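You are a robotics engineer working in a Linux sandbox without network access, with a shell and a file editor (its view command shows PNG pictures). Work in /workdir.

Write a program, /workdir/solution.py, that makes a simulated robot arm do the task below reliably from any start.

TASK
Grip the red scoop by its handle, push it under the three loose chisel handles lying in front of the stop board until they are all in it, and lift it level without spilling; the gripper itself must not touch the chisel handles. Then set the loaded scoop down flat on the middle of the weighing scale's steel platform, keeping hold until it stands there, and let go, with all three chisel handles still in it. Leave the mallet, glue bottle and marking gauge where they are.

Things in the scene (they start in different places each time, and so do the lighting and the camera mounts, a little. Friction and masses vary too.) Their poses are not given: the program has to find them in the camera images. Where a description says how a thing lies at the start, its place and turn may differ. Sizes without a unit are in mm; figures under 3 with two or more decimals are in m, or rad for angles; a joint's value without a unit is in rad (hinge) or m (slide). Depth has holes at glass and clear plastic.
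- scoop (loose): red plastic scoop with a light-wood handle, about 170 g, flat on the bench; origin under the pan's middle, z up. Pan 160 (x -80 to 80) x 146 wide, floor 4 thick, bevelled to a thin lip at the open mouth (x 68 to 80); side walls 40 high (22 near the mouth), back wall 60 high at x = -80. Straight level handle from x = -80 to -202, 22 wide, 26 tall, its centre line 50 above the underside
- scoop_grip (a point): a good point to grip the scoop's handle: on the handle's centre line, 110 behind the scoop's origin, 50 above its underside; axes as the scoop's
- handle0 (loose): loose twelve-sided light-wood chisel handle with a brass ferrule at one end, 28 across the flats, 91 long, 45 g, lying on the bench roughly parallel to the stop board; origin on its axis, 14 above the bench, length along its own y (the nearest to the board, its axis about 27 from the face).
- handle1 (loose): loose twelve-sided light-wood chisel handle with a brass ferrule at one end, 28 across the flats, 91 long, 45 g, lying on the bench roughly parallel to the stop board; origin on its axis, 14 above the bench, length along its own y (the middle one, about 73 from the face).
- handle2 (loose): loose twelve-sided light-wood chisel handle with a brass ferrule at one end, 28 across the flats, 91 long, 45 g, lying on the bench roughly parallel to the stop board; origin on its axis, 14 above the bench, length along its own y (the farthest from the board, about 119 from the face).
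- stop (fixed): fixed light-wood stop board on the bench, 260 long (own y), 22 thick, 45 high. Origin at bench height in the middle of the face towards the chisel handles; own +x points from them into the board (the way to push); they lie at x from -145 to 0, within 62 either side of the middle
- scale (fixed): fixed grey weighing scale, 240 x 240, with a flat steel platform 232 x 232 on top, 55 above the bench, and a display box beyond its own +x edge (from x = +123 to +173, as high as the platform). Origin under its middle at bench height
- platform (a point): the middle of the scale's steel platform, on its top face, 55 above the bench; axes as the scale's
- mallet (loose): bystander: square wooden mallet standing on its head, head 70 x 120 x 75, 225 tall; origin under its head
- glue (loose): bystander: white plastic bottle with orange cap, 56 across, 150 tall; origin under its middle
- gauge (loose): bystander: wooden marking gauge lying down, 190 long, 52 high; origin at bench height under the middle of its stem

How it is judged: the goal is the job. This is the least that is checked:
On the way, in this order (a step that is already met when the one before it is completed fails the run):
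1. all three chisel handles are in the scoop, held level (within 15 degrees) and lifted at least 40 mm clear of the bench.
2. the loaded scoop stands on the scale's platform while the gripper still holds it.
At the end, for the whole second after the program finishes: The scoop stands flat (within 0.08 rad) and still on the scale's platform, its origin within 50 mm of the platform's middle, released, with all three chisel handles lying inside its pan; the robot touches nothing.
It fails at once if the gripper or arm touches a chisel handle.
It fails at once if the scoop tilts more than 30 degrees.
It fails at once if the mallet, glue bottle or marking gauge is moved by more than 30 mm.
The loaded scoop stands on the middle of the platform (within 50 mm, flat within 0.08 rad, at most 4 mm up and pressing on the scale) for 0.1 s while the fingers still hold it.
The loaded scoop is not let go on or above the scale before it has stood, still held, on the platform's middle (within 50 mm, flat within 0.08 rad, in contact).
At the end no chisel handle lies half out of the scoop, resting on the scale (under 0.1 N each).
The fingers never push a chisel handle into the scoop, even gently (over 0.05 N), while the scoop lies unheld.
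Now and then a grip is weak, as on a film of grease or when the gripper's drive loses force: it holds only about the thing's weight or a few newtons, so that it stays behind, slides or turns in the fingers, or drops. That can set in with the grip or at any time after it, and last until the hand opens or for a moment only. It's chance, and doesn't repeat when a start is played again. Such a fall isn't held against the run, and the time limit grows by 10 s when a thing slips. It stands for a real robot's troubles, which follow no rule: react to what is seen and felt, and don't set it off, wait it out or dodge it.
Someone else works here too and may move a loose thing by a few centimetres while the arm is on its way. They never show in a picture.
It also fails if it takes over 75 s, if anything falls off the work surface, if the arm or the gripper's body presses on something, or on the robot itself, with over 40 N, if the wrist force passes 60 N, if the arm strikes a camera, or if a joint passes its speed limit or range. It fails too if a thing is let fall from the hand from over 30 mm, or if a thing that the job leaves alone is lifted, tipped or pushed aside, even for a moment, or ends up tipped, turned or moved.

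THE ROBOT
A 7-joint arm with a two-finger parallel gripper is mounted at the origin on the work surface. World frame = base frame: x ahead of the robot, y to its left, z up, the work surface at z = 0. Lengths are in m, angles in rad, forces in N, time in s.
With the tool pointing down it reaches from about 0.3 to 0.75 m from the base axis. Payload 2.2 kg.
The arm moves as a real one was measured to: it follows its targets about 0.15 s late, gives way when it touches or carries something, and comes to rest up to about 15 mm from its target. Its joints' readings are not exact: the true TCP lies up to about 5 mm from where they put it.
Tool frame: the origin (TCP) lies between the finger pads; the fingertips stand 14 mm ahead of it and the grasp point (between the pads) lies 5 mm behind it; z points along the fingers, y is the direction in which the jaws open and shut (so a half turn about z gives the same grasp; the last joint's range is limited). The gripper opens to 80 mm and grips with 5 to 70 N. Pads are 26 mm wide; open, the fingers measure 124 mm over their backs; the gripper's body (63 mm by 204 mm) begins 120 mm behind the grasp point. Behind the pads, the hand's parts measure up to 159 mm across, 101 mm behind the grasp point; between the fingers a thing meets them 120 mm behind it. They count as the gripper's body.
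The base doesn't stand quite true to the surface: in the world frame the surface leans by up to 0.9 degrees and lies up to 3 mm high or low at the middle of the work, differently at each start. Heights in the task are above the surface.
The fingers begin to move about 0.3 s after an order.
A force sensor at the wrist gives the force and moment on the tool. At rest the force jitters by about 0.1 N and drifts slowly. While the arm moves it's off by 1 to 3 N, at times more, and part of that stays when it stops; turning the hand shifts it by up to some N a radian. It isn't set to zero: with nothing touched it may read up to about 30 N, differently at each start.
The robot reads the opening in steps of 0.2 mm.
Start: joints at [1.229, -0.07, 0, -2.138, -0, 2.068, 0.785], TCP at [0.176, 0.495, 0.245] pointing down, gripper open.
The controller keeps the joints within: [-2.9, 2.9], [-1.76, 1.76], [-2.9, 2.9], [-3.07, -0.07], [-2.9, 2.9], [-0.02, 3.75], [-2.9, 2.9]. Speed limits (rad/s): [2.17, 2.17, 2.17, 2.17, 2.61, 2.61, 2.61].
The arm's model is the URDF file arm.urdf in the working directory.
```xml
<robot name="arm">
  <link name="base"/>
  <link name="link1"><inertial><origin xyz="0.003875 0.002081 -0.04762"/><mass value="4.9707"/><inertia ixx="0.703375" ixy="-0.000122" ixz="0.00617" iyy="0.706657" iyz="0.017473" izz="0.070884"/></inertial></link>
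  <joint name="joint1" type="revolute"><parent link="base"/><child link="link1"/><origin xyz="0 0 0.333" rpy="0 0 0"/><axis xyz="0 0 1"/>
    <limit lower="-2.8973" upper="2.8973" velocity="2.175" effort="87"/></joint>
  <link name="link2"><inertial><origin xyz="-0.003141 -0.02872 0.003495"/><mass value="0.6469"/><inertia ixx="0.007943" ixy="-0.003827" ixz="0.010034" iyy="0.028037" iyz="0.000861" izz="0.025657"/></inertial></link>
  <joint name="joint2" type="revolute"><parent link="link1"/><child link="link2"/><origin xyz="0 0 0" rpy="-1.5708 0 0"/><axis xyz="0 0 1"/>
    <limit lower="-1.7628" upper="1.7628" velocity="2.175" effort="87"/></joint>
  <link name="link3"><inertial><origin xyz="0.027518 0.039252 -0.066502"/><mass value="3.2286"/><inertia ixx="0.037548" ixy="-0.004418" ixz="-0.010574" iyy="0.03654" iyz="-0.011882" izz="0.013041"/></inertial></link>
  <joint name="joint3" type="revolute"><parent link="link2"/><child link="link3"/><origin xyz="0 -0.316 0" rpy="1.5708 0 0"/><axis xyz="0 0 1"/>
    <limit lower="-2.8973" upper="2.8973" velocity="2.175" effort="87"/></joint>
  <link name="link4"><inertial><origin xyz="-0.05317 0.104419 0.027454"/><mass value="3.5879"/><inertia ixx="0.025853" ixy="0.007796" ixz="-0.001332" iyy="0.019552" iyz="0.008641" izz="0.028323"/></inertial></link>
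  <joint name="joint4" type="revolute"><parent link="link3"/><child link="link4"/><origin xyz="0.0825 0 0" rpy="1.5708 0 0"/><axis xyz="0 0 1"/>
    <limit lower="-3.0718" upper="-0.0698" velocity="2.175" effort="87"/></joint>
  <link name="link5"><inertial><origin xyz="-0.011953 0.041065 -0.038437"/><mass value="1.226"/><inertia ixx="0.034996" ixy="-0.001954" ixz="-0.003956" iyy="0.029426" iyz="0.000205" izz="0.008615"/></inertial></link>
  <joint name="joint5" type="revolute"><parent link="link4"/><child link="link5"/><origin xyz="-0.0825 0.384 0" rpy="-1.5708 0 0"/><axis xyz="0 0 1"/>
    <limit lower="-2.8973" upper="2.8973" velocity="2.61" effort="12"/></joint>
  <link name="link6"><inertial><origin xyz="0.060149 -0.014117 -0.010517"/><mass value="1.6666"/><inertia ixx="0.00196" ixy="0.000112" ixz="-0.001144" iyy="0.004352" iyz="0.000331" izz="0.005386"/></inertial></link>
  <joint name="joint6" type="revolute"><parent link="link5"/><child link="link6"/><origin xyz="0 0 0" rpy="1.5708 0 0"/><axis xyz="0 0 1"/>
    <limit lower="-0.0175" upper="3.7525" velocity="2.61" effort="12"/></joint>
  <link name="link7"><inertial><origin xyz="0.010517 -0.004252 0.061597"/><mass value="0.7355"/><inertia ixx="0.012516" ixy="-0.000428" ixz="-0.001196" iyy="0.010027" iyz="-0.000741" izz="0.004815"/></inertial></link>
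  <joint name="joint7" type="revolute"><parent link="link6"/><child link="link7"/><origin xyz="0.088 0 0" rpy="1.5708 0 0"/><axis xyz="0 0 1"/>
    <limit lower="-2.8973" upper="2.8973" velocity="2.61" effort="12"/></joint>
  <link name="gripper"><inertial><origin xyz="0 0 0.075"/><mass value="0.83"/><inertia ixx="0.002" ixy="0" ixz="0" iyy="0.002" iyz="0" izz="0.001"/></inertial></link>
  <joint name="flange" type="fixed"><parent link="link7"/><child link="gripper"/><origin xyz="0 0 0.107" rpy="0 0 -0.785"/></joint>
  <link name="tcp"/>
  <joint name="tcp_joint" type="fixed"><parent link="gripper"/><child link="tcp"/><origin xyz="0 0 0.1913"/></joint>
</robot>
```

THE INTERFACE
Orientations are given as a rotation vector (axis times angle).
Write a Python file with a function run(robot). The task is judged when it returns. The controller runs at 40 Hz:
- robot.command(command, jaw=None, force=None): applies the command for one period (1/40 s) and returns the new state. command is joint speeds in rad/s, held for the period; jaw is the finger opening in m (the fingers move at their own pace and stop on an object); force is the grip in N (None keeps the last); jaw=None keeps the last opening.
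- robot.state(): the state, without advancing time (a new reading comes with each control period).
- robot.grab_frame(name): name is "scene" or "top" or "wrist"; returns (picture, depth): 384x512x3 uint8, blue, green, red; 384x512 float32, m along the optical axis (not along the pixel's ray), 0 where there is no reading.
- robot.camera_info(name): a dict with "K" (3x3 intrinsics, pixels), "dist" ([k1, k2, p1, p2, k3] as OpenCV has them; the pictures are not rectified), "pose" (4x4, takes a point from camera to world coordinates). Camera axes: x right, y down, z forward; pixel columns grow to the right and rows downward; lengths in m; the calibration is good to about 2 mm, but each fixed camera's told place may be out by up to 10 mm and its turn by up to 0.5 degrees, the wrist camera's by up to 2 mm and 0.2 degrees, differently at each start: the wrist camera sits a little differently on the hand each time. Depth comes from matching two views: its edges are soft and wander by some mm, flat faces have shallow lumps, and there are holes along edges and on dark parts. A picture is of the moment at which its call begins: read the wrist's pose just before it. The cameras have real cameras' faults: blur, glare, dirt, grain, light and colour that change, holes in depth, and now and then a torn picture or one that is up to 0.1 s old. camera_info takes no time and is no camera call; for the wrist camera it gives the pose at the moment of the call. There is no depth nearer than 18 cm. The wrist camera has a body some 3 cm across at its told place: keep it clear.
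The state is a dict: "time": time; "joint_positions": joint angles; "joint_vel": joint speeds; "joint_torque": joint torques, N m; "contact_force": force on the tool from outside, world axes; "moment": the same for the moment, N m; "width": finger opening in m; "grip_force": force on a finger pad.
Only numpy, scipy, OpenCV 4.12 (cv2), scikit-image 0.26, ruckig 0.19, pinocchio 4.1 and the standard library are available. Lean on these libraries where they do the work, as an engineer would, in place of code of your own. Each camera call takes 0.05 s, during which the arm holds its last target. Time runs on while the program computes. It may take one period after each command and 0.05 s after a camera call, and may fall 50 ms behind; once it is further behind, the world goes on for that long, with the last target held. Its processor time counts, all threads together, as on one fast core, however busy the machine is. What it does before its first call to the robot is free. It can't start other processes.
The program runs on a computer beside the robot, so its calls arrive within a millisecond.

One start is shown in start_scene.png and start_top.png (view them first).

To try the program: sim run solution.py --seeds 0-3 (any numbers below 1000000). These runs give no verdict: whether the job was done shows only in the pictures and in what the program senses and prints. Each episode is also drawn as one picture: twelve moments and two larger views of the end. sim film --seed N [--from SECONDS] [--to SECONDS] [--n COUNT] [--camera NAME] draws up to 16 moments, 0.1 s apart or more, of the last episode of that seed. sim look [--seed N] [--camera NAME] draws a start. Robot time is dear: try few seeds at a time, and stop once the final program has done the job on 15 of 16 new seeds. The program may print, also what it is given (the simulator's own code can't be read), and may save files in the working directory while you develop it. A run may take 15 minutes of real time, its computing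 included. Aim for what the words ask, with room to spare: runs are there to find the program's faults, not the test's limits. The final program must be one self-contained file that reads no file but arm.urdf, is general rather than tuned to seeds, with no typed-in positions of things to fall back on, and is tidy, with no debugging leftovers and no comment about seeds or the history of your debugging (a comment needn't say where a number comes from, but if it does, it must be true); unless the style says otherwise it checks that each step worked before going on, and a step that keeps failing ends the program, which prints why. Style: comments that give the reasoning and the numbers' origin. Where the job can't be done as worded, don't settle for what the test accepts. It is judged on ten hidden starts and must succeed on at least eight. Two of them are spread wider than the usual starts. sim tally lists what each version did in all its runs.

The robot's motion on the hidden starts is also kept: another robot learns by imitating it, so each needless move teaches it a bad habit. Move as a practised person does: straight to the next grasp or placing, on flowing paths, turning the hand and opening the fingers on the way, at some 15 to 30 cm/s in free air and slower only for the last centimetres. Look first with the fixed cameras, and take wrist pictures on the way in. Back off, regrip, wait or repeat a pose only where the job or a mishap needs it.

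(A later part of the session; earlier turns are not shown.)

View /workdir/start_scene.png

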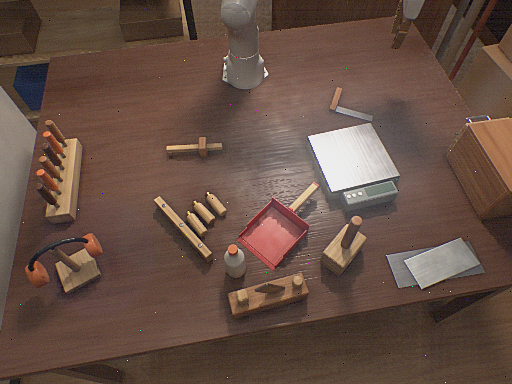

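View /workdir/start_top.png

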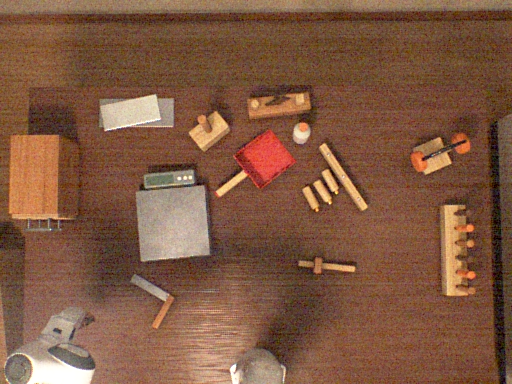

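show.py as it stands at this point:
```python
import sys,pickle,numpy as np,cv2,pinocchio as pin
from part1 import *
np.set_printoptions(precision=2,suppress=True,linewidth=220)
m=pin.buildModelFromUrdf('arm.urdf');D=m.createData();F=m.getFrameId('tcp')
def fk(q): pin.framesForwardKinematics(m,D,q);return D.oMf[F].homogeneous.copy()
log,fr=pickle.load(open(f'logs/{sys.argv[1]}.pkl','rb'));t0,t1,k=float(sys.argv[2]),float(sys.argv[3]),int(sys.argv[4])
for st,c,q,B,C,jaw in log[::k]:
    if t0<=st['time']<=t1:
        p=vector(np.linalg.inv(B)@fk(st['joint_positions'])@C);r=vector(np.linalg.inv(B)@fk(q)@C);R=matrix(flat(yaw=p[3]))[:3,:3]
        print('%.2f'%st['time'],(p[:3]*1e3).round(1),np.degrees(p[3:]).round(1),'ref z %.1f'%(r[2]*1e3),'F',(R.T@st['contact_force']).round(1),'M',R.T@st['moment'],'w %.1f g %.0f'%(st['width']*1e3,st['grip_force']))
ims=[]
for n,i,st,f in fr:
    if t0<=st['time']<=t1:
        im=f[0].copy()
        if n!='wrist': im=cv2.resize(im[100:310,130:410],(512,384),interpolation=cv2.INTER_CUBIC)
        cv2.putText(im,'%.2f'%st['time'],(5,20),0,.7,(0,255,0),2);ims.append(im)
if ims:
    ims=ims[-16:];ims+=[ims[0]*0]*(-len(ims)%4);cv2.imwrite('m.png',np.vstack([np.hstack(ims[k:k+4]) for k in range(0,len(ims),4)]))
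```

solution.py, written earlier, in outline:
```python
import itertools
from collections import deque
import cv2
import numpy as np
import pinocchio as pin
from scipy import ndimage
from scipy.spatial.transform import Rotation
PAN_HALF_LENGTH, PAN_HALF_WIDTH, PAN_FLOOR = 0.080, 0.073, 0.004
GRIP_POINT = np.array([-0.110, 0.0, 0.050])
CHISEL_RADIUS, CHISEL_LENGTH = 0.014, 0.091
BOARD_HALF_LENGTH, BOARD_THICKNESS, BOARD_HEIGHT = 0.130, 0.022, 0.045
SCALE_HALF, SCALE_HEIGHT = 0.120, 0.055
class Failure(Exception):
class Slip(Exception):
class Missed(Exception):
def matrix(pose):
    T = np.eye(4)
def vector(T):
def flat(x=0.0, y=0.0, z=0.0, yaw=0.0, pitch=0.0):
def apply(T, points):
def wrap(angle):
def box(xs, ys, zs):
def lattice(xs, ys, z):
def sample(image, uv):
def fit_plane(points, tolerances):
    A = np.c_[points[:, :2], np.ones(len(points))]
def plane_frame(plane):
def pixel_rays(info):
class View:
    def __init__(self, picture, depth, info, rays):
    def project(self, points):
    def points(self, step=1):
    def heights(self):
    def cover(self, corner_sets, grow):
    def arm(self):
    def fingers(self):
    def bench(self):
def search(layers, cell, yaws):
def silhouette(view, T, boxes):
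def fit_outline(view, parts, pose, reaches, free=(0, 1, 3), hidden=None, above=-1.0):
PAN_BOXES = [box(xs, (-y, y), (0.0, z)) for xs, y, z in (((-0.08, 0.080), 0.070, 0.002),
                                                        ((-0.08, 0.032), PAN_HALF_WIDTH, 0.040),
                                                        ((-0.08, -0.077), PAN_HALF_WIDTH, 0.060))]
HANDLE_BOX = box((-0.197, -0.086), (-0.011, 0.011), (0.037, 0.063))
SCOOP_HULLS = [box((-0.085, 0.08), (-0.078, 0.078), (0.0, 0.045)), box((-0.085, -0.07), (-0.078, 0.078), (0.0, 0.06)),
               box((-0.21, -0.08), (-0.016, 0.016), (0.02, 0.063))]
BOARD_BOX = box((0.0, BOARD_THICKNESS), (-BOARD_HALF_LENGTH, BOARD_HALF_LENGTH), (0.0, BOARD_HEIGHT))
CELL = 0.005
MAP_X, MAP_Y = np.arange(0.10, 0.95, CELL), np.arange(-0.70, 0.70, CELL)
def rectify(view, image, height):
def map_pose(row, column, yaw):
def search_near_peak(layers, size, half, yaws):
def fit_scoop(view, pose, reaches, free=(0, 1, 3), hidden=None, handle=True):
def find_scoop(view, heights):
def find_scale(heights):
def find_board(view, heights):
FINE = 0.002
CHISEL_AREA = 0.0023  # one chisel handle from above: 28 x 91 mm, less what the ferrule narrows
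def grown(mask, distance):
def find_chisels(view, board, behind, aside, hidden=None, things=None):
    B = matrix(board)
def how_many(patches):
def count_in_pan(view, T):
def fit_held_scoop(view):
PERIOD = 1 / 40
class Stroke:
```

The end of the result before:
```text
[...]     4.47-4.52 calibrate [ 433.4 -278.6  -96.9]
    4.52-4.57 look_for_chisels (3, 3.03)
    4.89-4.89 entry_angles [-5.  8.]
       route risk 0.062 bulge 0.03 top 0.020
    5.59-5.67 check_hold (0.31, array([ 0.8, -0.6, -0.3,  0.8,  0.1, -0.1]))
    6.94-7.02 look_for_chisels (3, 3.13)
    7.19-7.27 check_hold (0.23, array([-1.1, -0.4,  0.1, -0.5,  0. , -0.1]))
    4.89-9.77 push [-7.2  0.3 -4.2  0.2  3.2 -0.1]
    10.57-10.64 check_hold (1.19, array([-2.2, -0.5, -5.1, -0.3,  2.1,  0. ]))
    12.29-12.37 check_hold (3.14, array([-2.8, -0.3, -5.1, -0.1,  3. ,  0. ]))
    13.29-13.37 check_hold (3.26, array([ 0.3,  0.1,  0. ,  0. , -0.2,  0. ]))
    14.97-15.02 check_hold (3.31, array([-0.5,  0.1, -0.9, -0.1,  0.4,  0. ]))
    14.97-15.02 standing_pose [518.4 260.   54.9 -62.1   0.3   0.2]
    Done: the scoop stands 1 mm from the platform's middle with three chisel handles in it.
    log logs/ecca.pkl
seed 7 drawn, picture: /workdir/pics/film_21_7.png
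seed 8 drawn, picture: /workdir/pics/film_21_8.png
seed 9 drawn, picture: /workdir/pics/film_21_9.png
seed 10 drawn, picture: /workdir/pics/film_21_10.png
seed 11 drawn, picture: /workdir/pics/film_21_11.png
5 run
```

```bash
cd /workdir; python3 show.py a3d8 4.5 8 2 | cut -c1-150; python3 show.py ecca 9.0 10.4 2; cat > lat.py <<'E'
from solution import *
import pickle,sys
np.set_printoptions(precision=1,suppress=True,linewidth=200)
m=pin.buildModelFromUrdf('arm.urdf');D=m.createData();F=m.getFrameId('tcp')
def fk(q): pin.framesForwardKinematics(m,D,q);return D.oMf[F].homogeneous.copy()
ims=[]
for name in sys.argv[1:]:
    log,fr=pickle.load(open(f'logs/{name}.pkl','rb'));T=np.array([l[0]['time'] for l in log])
    n,i,st,f=[x for x in fr if x[0]=='wrist'][-1]
    ims.append(f[0][:230,130:440].copy());cv2.putText(ims[-1],name,(5,220),0,.7,(0,255,0),2)
ims+=[ims[0]*0]*(-len(ims)%4);cv2.imwrite('m2.png',np.vstack([np.hstack(ims[k:k+4]) for k in range(0,len(ims),4)]))
E
python3 lat.py a130 f48b a3d8 241d 7e7c a5ab ecca
```

View /workdir/m2.png

View /workdir/pics/film_21_11.png

```text
4.51 [587.1 -19.4  49.8] [-10.9   0.1  -0.2] ref z 49.6 F [ 2.2 -5.8  0.5] M [-0.05 -0.01 -0.06] w 41.3 g 0
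4.56 [587.1 -19.3  49.8] [-10.9   0.1  -0.2] ref z 49.6 F [ 2.  -5.8  0.6] M [-0.04  0.   -0.08] w 36.3 g 0
4.61 [587.1 -19.2  49.8] [-10.9   0.1  -0.2] ref z 49.6 F [ 2.  -5.5  0.6] M [-0.05 -0.03 -0.09] w 31.3 g 0
4.66 [587.1 -19.1  49.7] [-10.9   0.1  -0.2] ref z 49.6 F [ 2.1 -5.7  0.4] M [-0.05 -0.01 -0.08] w 26.3 g 0
4.71 [587.1 -19.   49.7] [-10.9   0.1  -0.2] ref z 49.6 F [ 2.1 -5.2  1. ] M [ 0.13 -0.   -0.  ] w 21.5 g 8
4.76 [774.4 -53.6   0. ] [-10.8  -0.    0. ] ref z 0.2 F [ 1.9 -6.1  1.1] M [-0.02  0.04 -0.11] w 19.7 g 70
4.81 [774.4 -53.6  -0. ] [-10.8  -0.   -0. ] ref z 0.5 F [ 2.  -5.7  0.8] M [-0.01  0.01 -0.09] w 19.7 g 70
4.86 [774.4 -53.6   0. ] [-10.8  -0.    0. ] ref z 1.5 F [ 1.9 -5.8  1. ] M [ 0.04  0.02 -0.07] w 19.7 g 70
4.91 [774.4 -53.6   0. ] [-10.8  -0.    0. ] ref z 3.4 F [ 2.3 -5.7 -0.2] M [-0.01 -0.07 -0.09] w 18.9 g 70
4.96 [774.5 -53.5   0.3] [-10.8  -0.    0. ] ref z 6.2 F [ 1.9 -5.6 -0.5] M [-0.06  0.05 -0.1 ] w 21.1 g 12
5.01 [774.9 -53.4   1.2] [-10.8  -0.1   0. ] ref z 9.3 F [ 1.7 -5.7 -0.2] M [-0.1   0.06 -0.08] w 21.5 g 7
5.06 [775.8 -53.2   3.2] [-10.8  -0.2   0.1] ref z 12.0 F [ 1.7 -5.9 -0.5] M [-0.12  0.03 -0.09] w 21.6 g 6
5.11 [776.5 -52.8   5.6] [-10.8  -0.3   0.2] ref z 14.0 F [ 2.2 -5.6 -0.1] M [-0.14 -0.02 -0.09] w 21.6 g 6
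5.16 [776.8 -52.2   7.9] [-10.8  -0.4   0.3] ref z 15.2 F [ 2.2 -6.1 -0.3] M [-0.15 -0.02 -0.1 ] w 21.6 g 6
5.21 [776.6 -51.6   9.7] [-10.7  -0.3   0.3] ref z 15.7 F [ 2.4 -6.  -0.1] M [-0.15 -0.04 -0.11] w 21.6 g 6
5.26 [776.2 -51.1  11.3] [-10.7  -0.3   0.4] ref z 15.8 F [ 2.3 -6.   0.4] M [-0.2  -0.02 -0.1 ] w 21.5 g 6
5.31 [776.2 -50.6  12.7] [-10.7  -0.3   0.5] ref z 15.8 F [ 1.5 -6.3 -0. ] M [-0.18  0.07 -0.1 ] w 21.5 g 6
5.36 [776.7 -50.5  14.1] [-10.7  -0.3   0.5] ref z 15.8 F [ 2.  -6.3  0. ] M [-0.17  0.04 -0.1 ] w 21.5 g 6
5.51 [775.2 -52.4   0.6] [-11.2  -0.1   0. ] ref z 1.7 F [ 2.2 -5.8  0.2] M [-0.16  0.02 -0.1 ] w 21.5 g 6
5.56 [775.2 -52.4   0.6] [-11.2  -0.1   0. ] ref z 1.8 F [ 2.1 -5.8  0. ] M [-0.14  0.01 -0.1 ] w 21.5 g 6
5.61 [775.3 -52.4   0.6] [-11.2  -0.1   0. ] ref z 2.1 F [ 2.2 -5.8 -0.4] M [-0.16 -0.01 -0.11] w 21.5 g 6
5.66 [775.2 -52.4   0.8] [-11.2  -0.1   0. ] ref z 2.6 F [ 2.6 -5.7 -0.4] M [-0.13 -0.11 -0.1 ] w 21.5 g 6
5.71 [774.9 -52.4   1.1] [-11.3  -0.1   0.1] ref z 3.1 F [ 2.8 -5.6 -0.3] M [-0.11 -0.11 -0.1 ] w 21.5 g 6
5.76 [774.4 -52.3   1.7] [-11.3  -0.1   0.1] ref z 3.6 F [ 2.5 -5.5 -0. ] M [-0.09 -0.1  -0.1 ] w 21.5 g 6
5.81 [773.8 -52.4   2.6] [-11.3  -0.1   0.2] ref z 4.0 F [ 2.4 -5.6 -0. ] M [-0.07 -0.07 -0.08] w 21.5 g 6
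5.86 [773.2 -52.4   3.5] [-11.3  -0.1   0.2] ref z 4.3 F [ 2.1 -5.3  0.4] M [-0.05 -0.05 -0.09] w 21.3 g 6
5.91 [772.7 -52.5   4.4] [-11.4  -0.1   0.3] ref z 4.1 F [ 2.3 -5.4  0.3] M [-0.03 -0.05 -0.08] w 21.3 g 6
5.96 [772.4 -52.7   4.9] [-11.4  -0.2   0.3] ref z 3.7 F [ 2.  -5.6  0.4] M [-0.03 -0.03 -0.08] w 21.3 g 6
6.01 [772.3 -52.8   4.9] [-11.4  -0.1   0.3] ref z 2.9 F [ 2.5 -5.4  0.7] M [-0.01 -0.08 -0.07] w 21.3 g 6
6.06 [772.3 -52.8   4.9] [-11.4  -0.1   0.3] ref z 1.9 F [ 2.4 -5.4  0.8] M [-0.02 -0.11 -0.07] w 21.3 g 6
6.11 [772.3 -52.8   4.9] [-11.4  -0.1   0.3] ref z 0.9 F [ 2.5 -5.4  1. ] M [-0.   -0.09 -0.08] w 21.3 g 6
6.16 [772.2 -52.8   4.7] [-11.4  -0.1   0.3] ref z -0.1 F [ 2.5 -5.2  1.3] M [ 0.06 -0.08 -0.06] w 21.3 g 6
6.21 [772.1 -52.9   4.4] [-11.4  -0.1   0.3] ref z -1.1 F [ 2.3 -4.9  1.2] M [ 0.08 -0.07 -0.07] w 21.3 g 6
6.26 [771.7 -52.9   3.6] [-11.4  -0.1   0.3] ref z -2.1 F [ 2.4 -4.9  1.6] M [ 0.07 -0.08 -0.07] w 21.3 g 6
6.31 [771.2 -53.1   2.3] [-11.4   0.    0.2] ref z -3.1 F [ 2.2 -5.1  1.6] M [ 0.1  -0.06 -0.07] w 21.3 g 6
6.36 [770.5 -53.3   0.7] [-11.4   0.2   0.2] ref z -4.1 F [ 2.1 -4.8  1.6] M [ 0.1  -0.08 -0.06] w 21.5 g 6
6.41 [769.6 -53.4  -1.2] [-11.4   0.3   0.1] ref z -5.1 F [ 2.5 -5.2  1.2] M [ 0.12 -0.07 -0.06] w 21.5 g 6
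6.46 [768.8 -53.5  -3.2] [-11.4   0.4   0. ] ref z -5.9 F [ 2.5 -5.1  1.1] M [ 0.12 -0.06 -0.05] w 21.5 g 6
6.51 [768.3 -53.7  -4.8] [-11.3   0.5  -0. ] ref z -6.5 F [ 2.  -5.   1.1] M [ 0.12 -0.02 -0.05] w 21.5 g 6
6.56 [768.3 -53.9  -5.9] [-11.3   0.5  -0.1] ref z -6.8 F [ 2.1 -4.8  1.2] M [ 0.12  0.02 -0.04] w 21.6 g 6
6.61 [768.5 -54.2  -6.4] [-11.3   0.5  -0.1] ref z -7.0 F [ 2.5 -5.   1.5] M [ 0.13  0.01 -0.03] w 21.6 g 6
6.66 [768.5 -54.3  -6.7] [-11.3   0.5  -0.1] ref z -7.0 F [ 2.8 -4.9  1.1] M [ 0.14 -0.08 -0.04] w 21.6 g 6
6.71 [768.5 -54.3  -6.7] [-11.3   0.5  -0.1] ref z -7.0 F [ 2.6 -4.8  1. ] M [ 0.12 -0.06 -0.04] w 21.6 g 6
6.76 [768.5 -54.3  -6.7] [-11.3   0.5  -0.1] ref z -7.0 F [ 2.6 -5.1  1. ] M [ 0.1  -0.03 -0.04] w 21.6 g 6
6.81 [768.5 -54.4  -6.7] [-11.3   0.5  -0.1] ref z -7.0 F [ 2.4 -5.1  0.9] M [ 0.09 -0.03 -0.04] w 21.6 g 6
6.86 [768.5 -54.5  -6.7] [-11.3   0.5  -0.1] ref z -7.0 F [ 2.5 -4.9  1. ] M [ 0.09 -0.02 -0.06] w 21.6 g 6
6.91 [768.5 -54.5  -6.7] [-11.3   0.5  -0.1] ref z -7.0 F [ 2.3 -5.   0.7] M [ 0.08 -0.01 -0.04] w 21.6 g 6
6.96 [768.5 -54.6  -6.7] [-11.3   0.5  -0.1] ref z -7.2 F [ 2.3 -5.4  0.6] M [ 0.07 -0.   -0.04] w 21.6 g 6
7.01 [768.7 -54.8  -6.6] [-11.3   0.4  -0.1] ref z -7.5 F [ 2.  -5.3  0.5] M [ 0.01  0.11 -0.04] w 21.6 g 6
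7.06 [769.4 -55.1  -6.2] [-11.3   0.3  -0.1] ref z -7.6 F [ 1.4 -5.5  1.3] M [ 0.    0.14 -0.06] w 21.6 g 6
7.11 [770.6 -55.5  -5.8] [-11.3   0.1  -0.1] ref z -7.7 F [ 2.  -5.4  1.1] M [ 0.02  0.09 -0.07] w 21.6 g 6
7.21 [585.6 -19.4  56.8] [-10.8  -0.3   0.1] ref z 55.1 F [ 1.8 -5.   1. ] M [ 0.13  0.1  -0.06] w 21.6 g 6
7.26 [585.6 -19.4  56.8] [-10.8  -0.3   0.1] ref z 55.1 F [ 1.7 -5.2  1.1] M [ 0.05  0.09 -0.04] w 21.6 g 6
7.31 [585.6 -19.4  56.8] [-10.8  -0.3   0.1] ref z 55.1 F [ 1.8 -5.1  1.2] M [ 0.06  0.08 -0.06] w 21.6 g 6
7.36 [585.6 -19.4  56.7] [-10.8  -0.3   0.1] ref z 55.1 F [ 1.8 -5.1  1.2] M [ 0.05  0.08 -0.05] w 21.6 g 6
7.41 [585.6 -19.4  56.7] [-10.8  -0.3   0.1] ref z 55.1 F [ 1.9 -5.   1.4] M [ 0.07  0.04 -0.05] w 21.6 g 6
7.46 [585.6 -19.4  56.7] [-10.8  -0.3   0.1] ref z 55.1 F [ 1.9 -4.9  1.3] M [ 0.09  0.05 -0.06] w 21.6 g 6
7.51 [585.6 -19.5  56.6] [-10.8  -0.2   0.1] ref z 55.1 F [ 2.  -5.6  0.9] M [-0.07 -0.01 -0.07] w 23.7 g 0
7.56 [585.6 -19.5  56.3] [-10.8  -0.2   0.1] ref z 55.1 F [ 2.2 -5.5  0.8] M [-0.05  0.   -0.08] w 27.7 g 0
7.61 [585.5 -19.6  56. ] [-10.8  -0.2   0.1] ref z 55.1 F [ 2.  -5.4  0.8] M [-0.04  0.   -0.07] w 32.4 g 0
7.66 [585.5 -19.6  55.7] [-10.8  -0.2   0.1] ref z 55.1 F [ 2.3 -5.2  0.7] M [-0.05 -0.01 -0.08] w 37.4 g 0
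7.76 [585.8 -19.7  55.3] [-10.8  -0.2   0. ] ref z 55.0 F [ 2.1 -5.4  0.7] M [-0.04 -0.02 -0.07] w 47.2 g 0
7.81 [586.  -19.7  55.3] [-10.8  -0.2   0. ] ref z 54.6 F [ 2.2 -5.4  0.8] M [-0.05 -0.   -0.05] w 52.2 g 0
7.86 [586.3 -19.7  55.1] [-10.7  -0.2   0. ] ref z 54.1 F [ 2.1 -5.4  1.1] M [-0.04  0.02 -0.08] w 57.3 g 0
7.91 [587.1 -19.8  54.8] [-10.7  -0.2  -0. ] ref z 53.4 F [ 1.9 -5.5  0.9] M [-0.05  0.03 -0.07] w 60.4 g 0
7.96 [588. -20.  54.] [-10.6  -0.2  -0.1] ref z 52.6 F [ 2.1 -5.6  1. ] M [-0.04 -0.   -0.07] w 61.4 g 0
9.02 [ 438.2 -241.8   -4. ] [-97.3   4.5  -0. ] ref z -4.0 F [-2.9 -4.7 -3.2] M [ 0.1  -0.01 -0.03] w 19.7 g 70
9.07 [ 437.4 -247.4   -4.1] [-97.2   4.1  -0. ] ref z -4.0 F [-3.6 -4.7 -2.8] M [ 0.09 -0.   -0.03] w 19.7 g 70
9.12 [ 437.  -252.5   -4.1] [-97.    3.7  -0. ] ref z -4.0 F [-3.4 -4.6 -3.1] M [0.13 0.24 0.  ] w 19.7 g 70
9.17 [ 436.6 -256.5   -4.1] [-96.9   3.4  -0.1] ref z -4.0 F [-3.9 -3.9 -3. ] M [ 0.2   0.15 -0.02] w 19.7 g 70
9.22 [ 436.1 -259.7   -4.2] [-96.9   3.3  -0.1] ref z -4.0 F [-3.9 -4.  -2.8] M [ 0.19  0.15 -0.01] w 19.7 g 70
9.27 [ 435.7 -262.1   -4.2] [-96.8   3.2  -0.1] ref z -4.0 F [-4.4 -4.4 -3.4] M [0.22 0.21 0.  ] w 19.7 g 70
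9.32 [ 435.5 -264.    -4.2] [-96.8   3.2  -0.1] ref z -4.0 F [-5.  -4.3 -3.1] M [ 0.21  0.19 -0.  ] w 19.7 g 70
9.37 [ 435.1 -266.    -4.2] [-96.8   3.2  -0.1] ref z -4.0 F [-4.5 -4.3 -3.2] M [ 0.2   0.12 -0.02] w 19.7 g 70
9.42 [ 434.7 -268.    -4.2] [-96.8   3.2  -0.1] ref z -4.0 F [-4.4 -4.1 -3.2] M [ 0.17  0.09 -0.02] w 19.7 g 70
9.47 [ 434.3 -270.    -4.2] [-96.8   3.2  -0.1] ref z -4.0 F [-4.2 -4.2 -3.9] M [ 0.18  0.09 -0.01] w 19.7 g 70
9.52 [ 434.1 -271.3   -4.2] [-96.8   3.2  -0.1] ref z -4.0 F [-11.8  -6.9  -1. ] M [-0.48  2.52  0.08] w 19.7 g 70
9.57 [ 434.3 -271.2   -4.2] [-96.8   3.2  -0.1] ref z -4.0 F [-8.6 -5.9 -1.9] M [-0.27  1.44 -0.02] w 19.7 g 70
9.62 [ 434.3 -271.2   -4.2] [-96.8   3.2  -0.1] ref z -4.0 F [-8.4 -5.9 -2.2] M [-0.24  1.29 -0.01] w 19.7 g 70
9.67 [ 434.3 -271.3   -4.2] [-96.7   3.2  -0.1] ref z -4.0 F [-9.7 -6.  -1.7] M [-0.33  1.69 -0.04] w 19.7 g 70
9.72 [ 434.4 -271.4   -4.2] [-96.7   3.2  -0.1] ref z -4.0 F [-11.9  -6.6  -0.9] M [-0.47  2.29 -0.05] w 19.7 g 70
9.77 [ 434.5 -271.5   -4.2] [-96.7   3.2  -0.1] ref z -4.0 F [-14.   -7.2  -0.2] M [-0.65  2.88 -0.09] w 19.7 g 70
9.82 [ 434.6 -271.6   -4.3] [-96.6   3.2  -0.1] ref z -3.9 F [-15.7  -7.4   0.3] M [-0.71  3.39 -0.11] w 19.7 g 70
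9.87 [ 434.6 -271.7   -4.4] [-96.6   3.2  -0.1] ref z -3.6 F [-17.5  -7.6   1.2] M [-0.73  3.89 -0.14] w 19.7 g 70
9.92 [ 434.7 -271.6   -4.4] [-96.6   3.2  -0.1] ref z -2.7 F [-15.6  -7.7   0.6] M [-0.7   3.39 -0.14] w 19.7 g 70
9.97 [ 434.8 -271.4   -4.4] [-96.5   3.2  -0.1] ref z -1.2 F [-11.7  -7.1  -0.5] M [-0.56  2.19 -0.16] w 19.7 g 70
10.02 [ 434.7 -271.5   -4.2] [-96.6   3.2  -0.1] ref z 1.2 F [-12.1  -6.8  -0.7] M [-0.47  2.44 -0.13] w 19.7 g 70
10.07 [ 434.5 -271.8   -3.3] [-96.6   2.9  -0.1] ref z 4.5 F [-13.   -6.4  -1.5] M [-0.36  2.93 -0.07] w 19.7 g 70
10.12 [ 434.3 -272.2   -1.9] [-96.6   2.5  -0.2] ref z 8.7 F [-12.4  -5.4  -3.1] M [-0.19  3.09  0.01] w 19.7 g 70
10.17 [ 434.4 -272.8    0.2] [-96.6   1.8  -0.2] ref z 13.6 F [-8.8 -5.  -4.2] M [-0.14  2.26  0.02] w 19.7 g 70
10.22 [ 434.6 -273.6    3.6] [-96.6   0.7  -0.2] ref z 19.3 F [-5.3 -4.  -6.6] M [-0.06  1.38  0.04] w 19.7 g 70
10.27 [ 434.4 -274.4    7.9] [-96.6  -0.7  -0.2] ref z 25.5 F [-4.8 -3.4 -6.5] M [0.2  1.4  0.14] w 19.7 g 70
10.32 [ 433.9 -274.1   12.6] [-96.6  -2.3  -0.3] ref z 32.0 F [-4.3 -3.8 -6.5] M [0.04 1.12 0.09] w 19.7 g 70
10.37 [ 433.9 -273.5   17.9] [-96.8  -4.1  -0.4] ref z 38.5 F [-3.4 -4.8 -6.8] M [ 0.01  0.69 -0.06] w 19.7 g 70
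```

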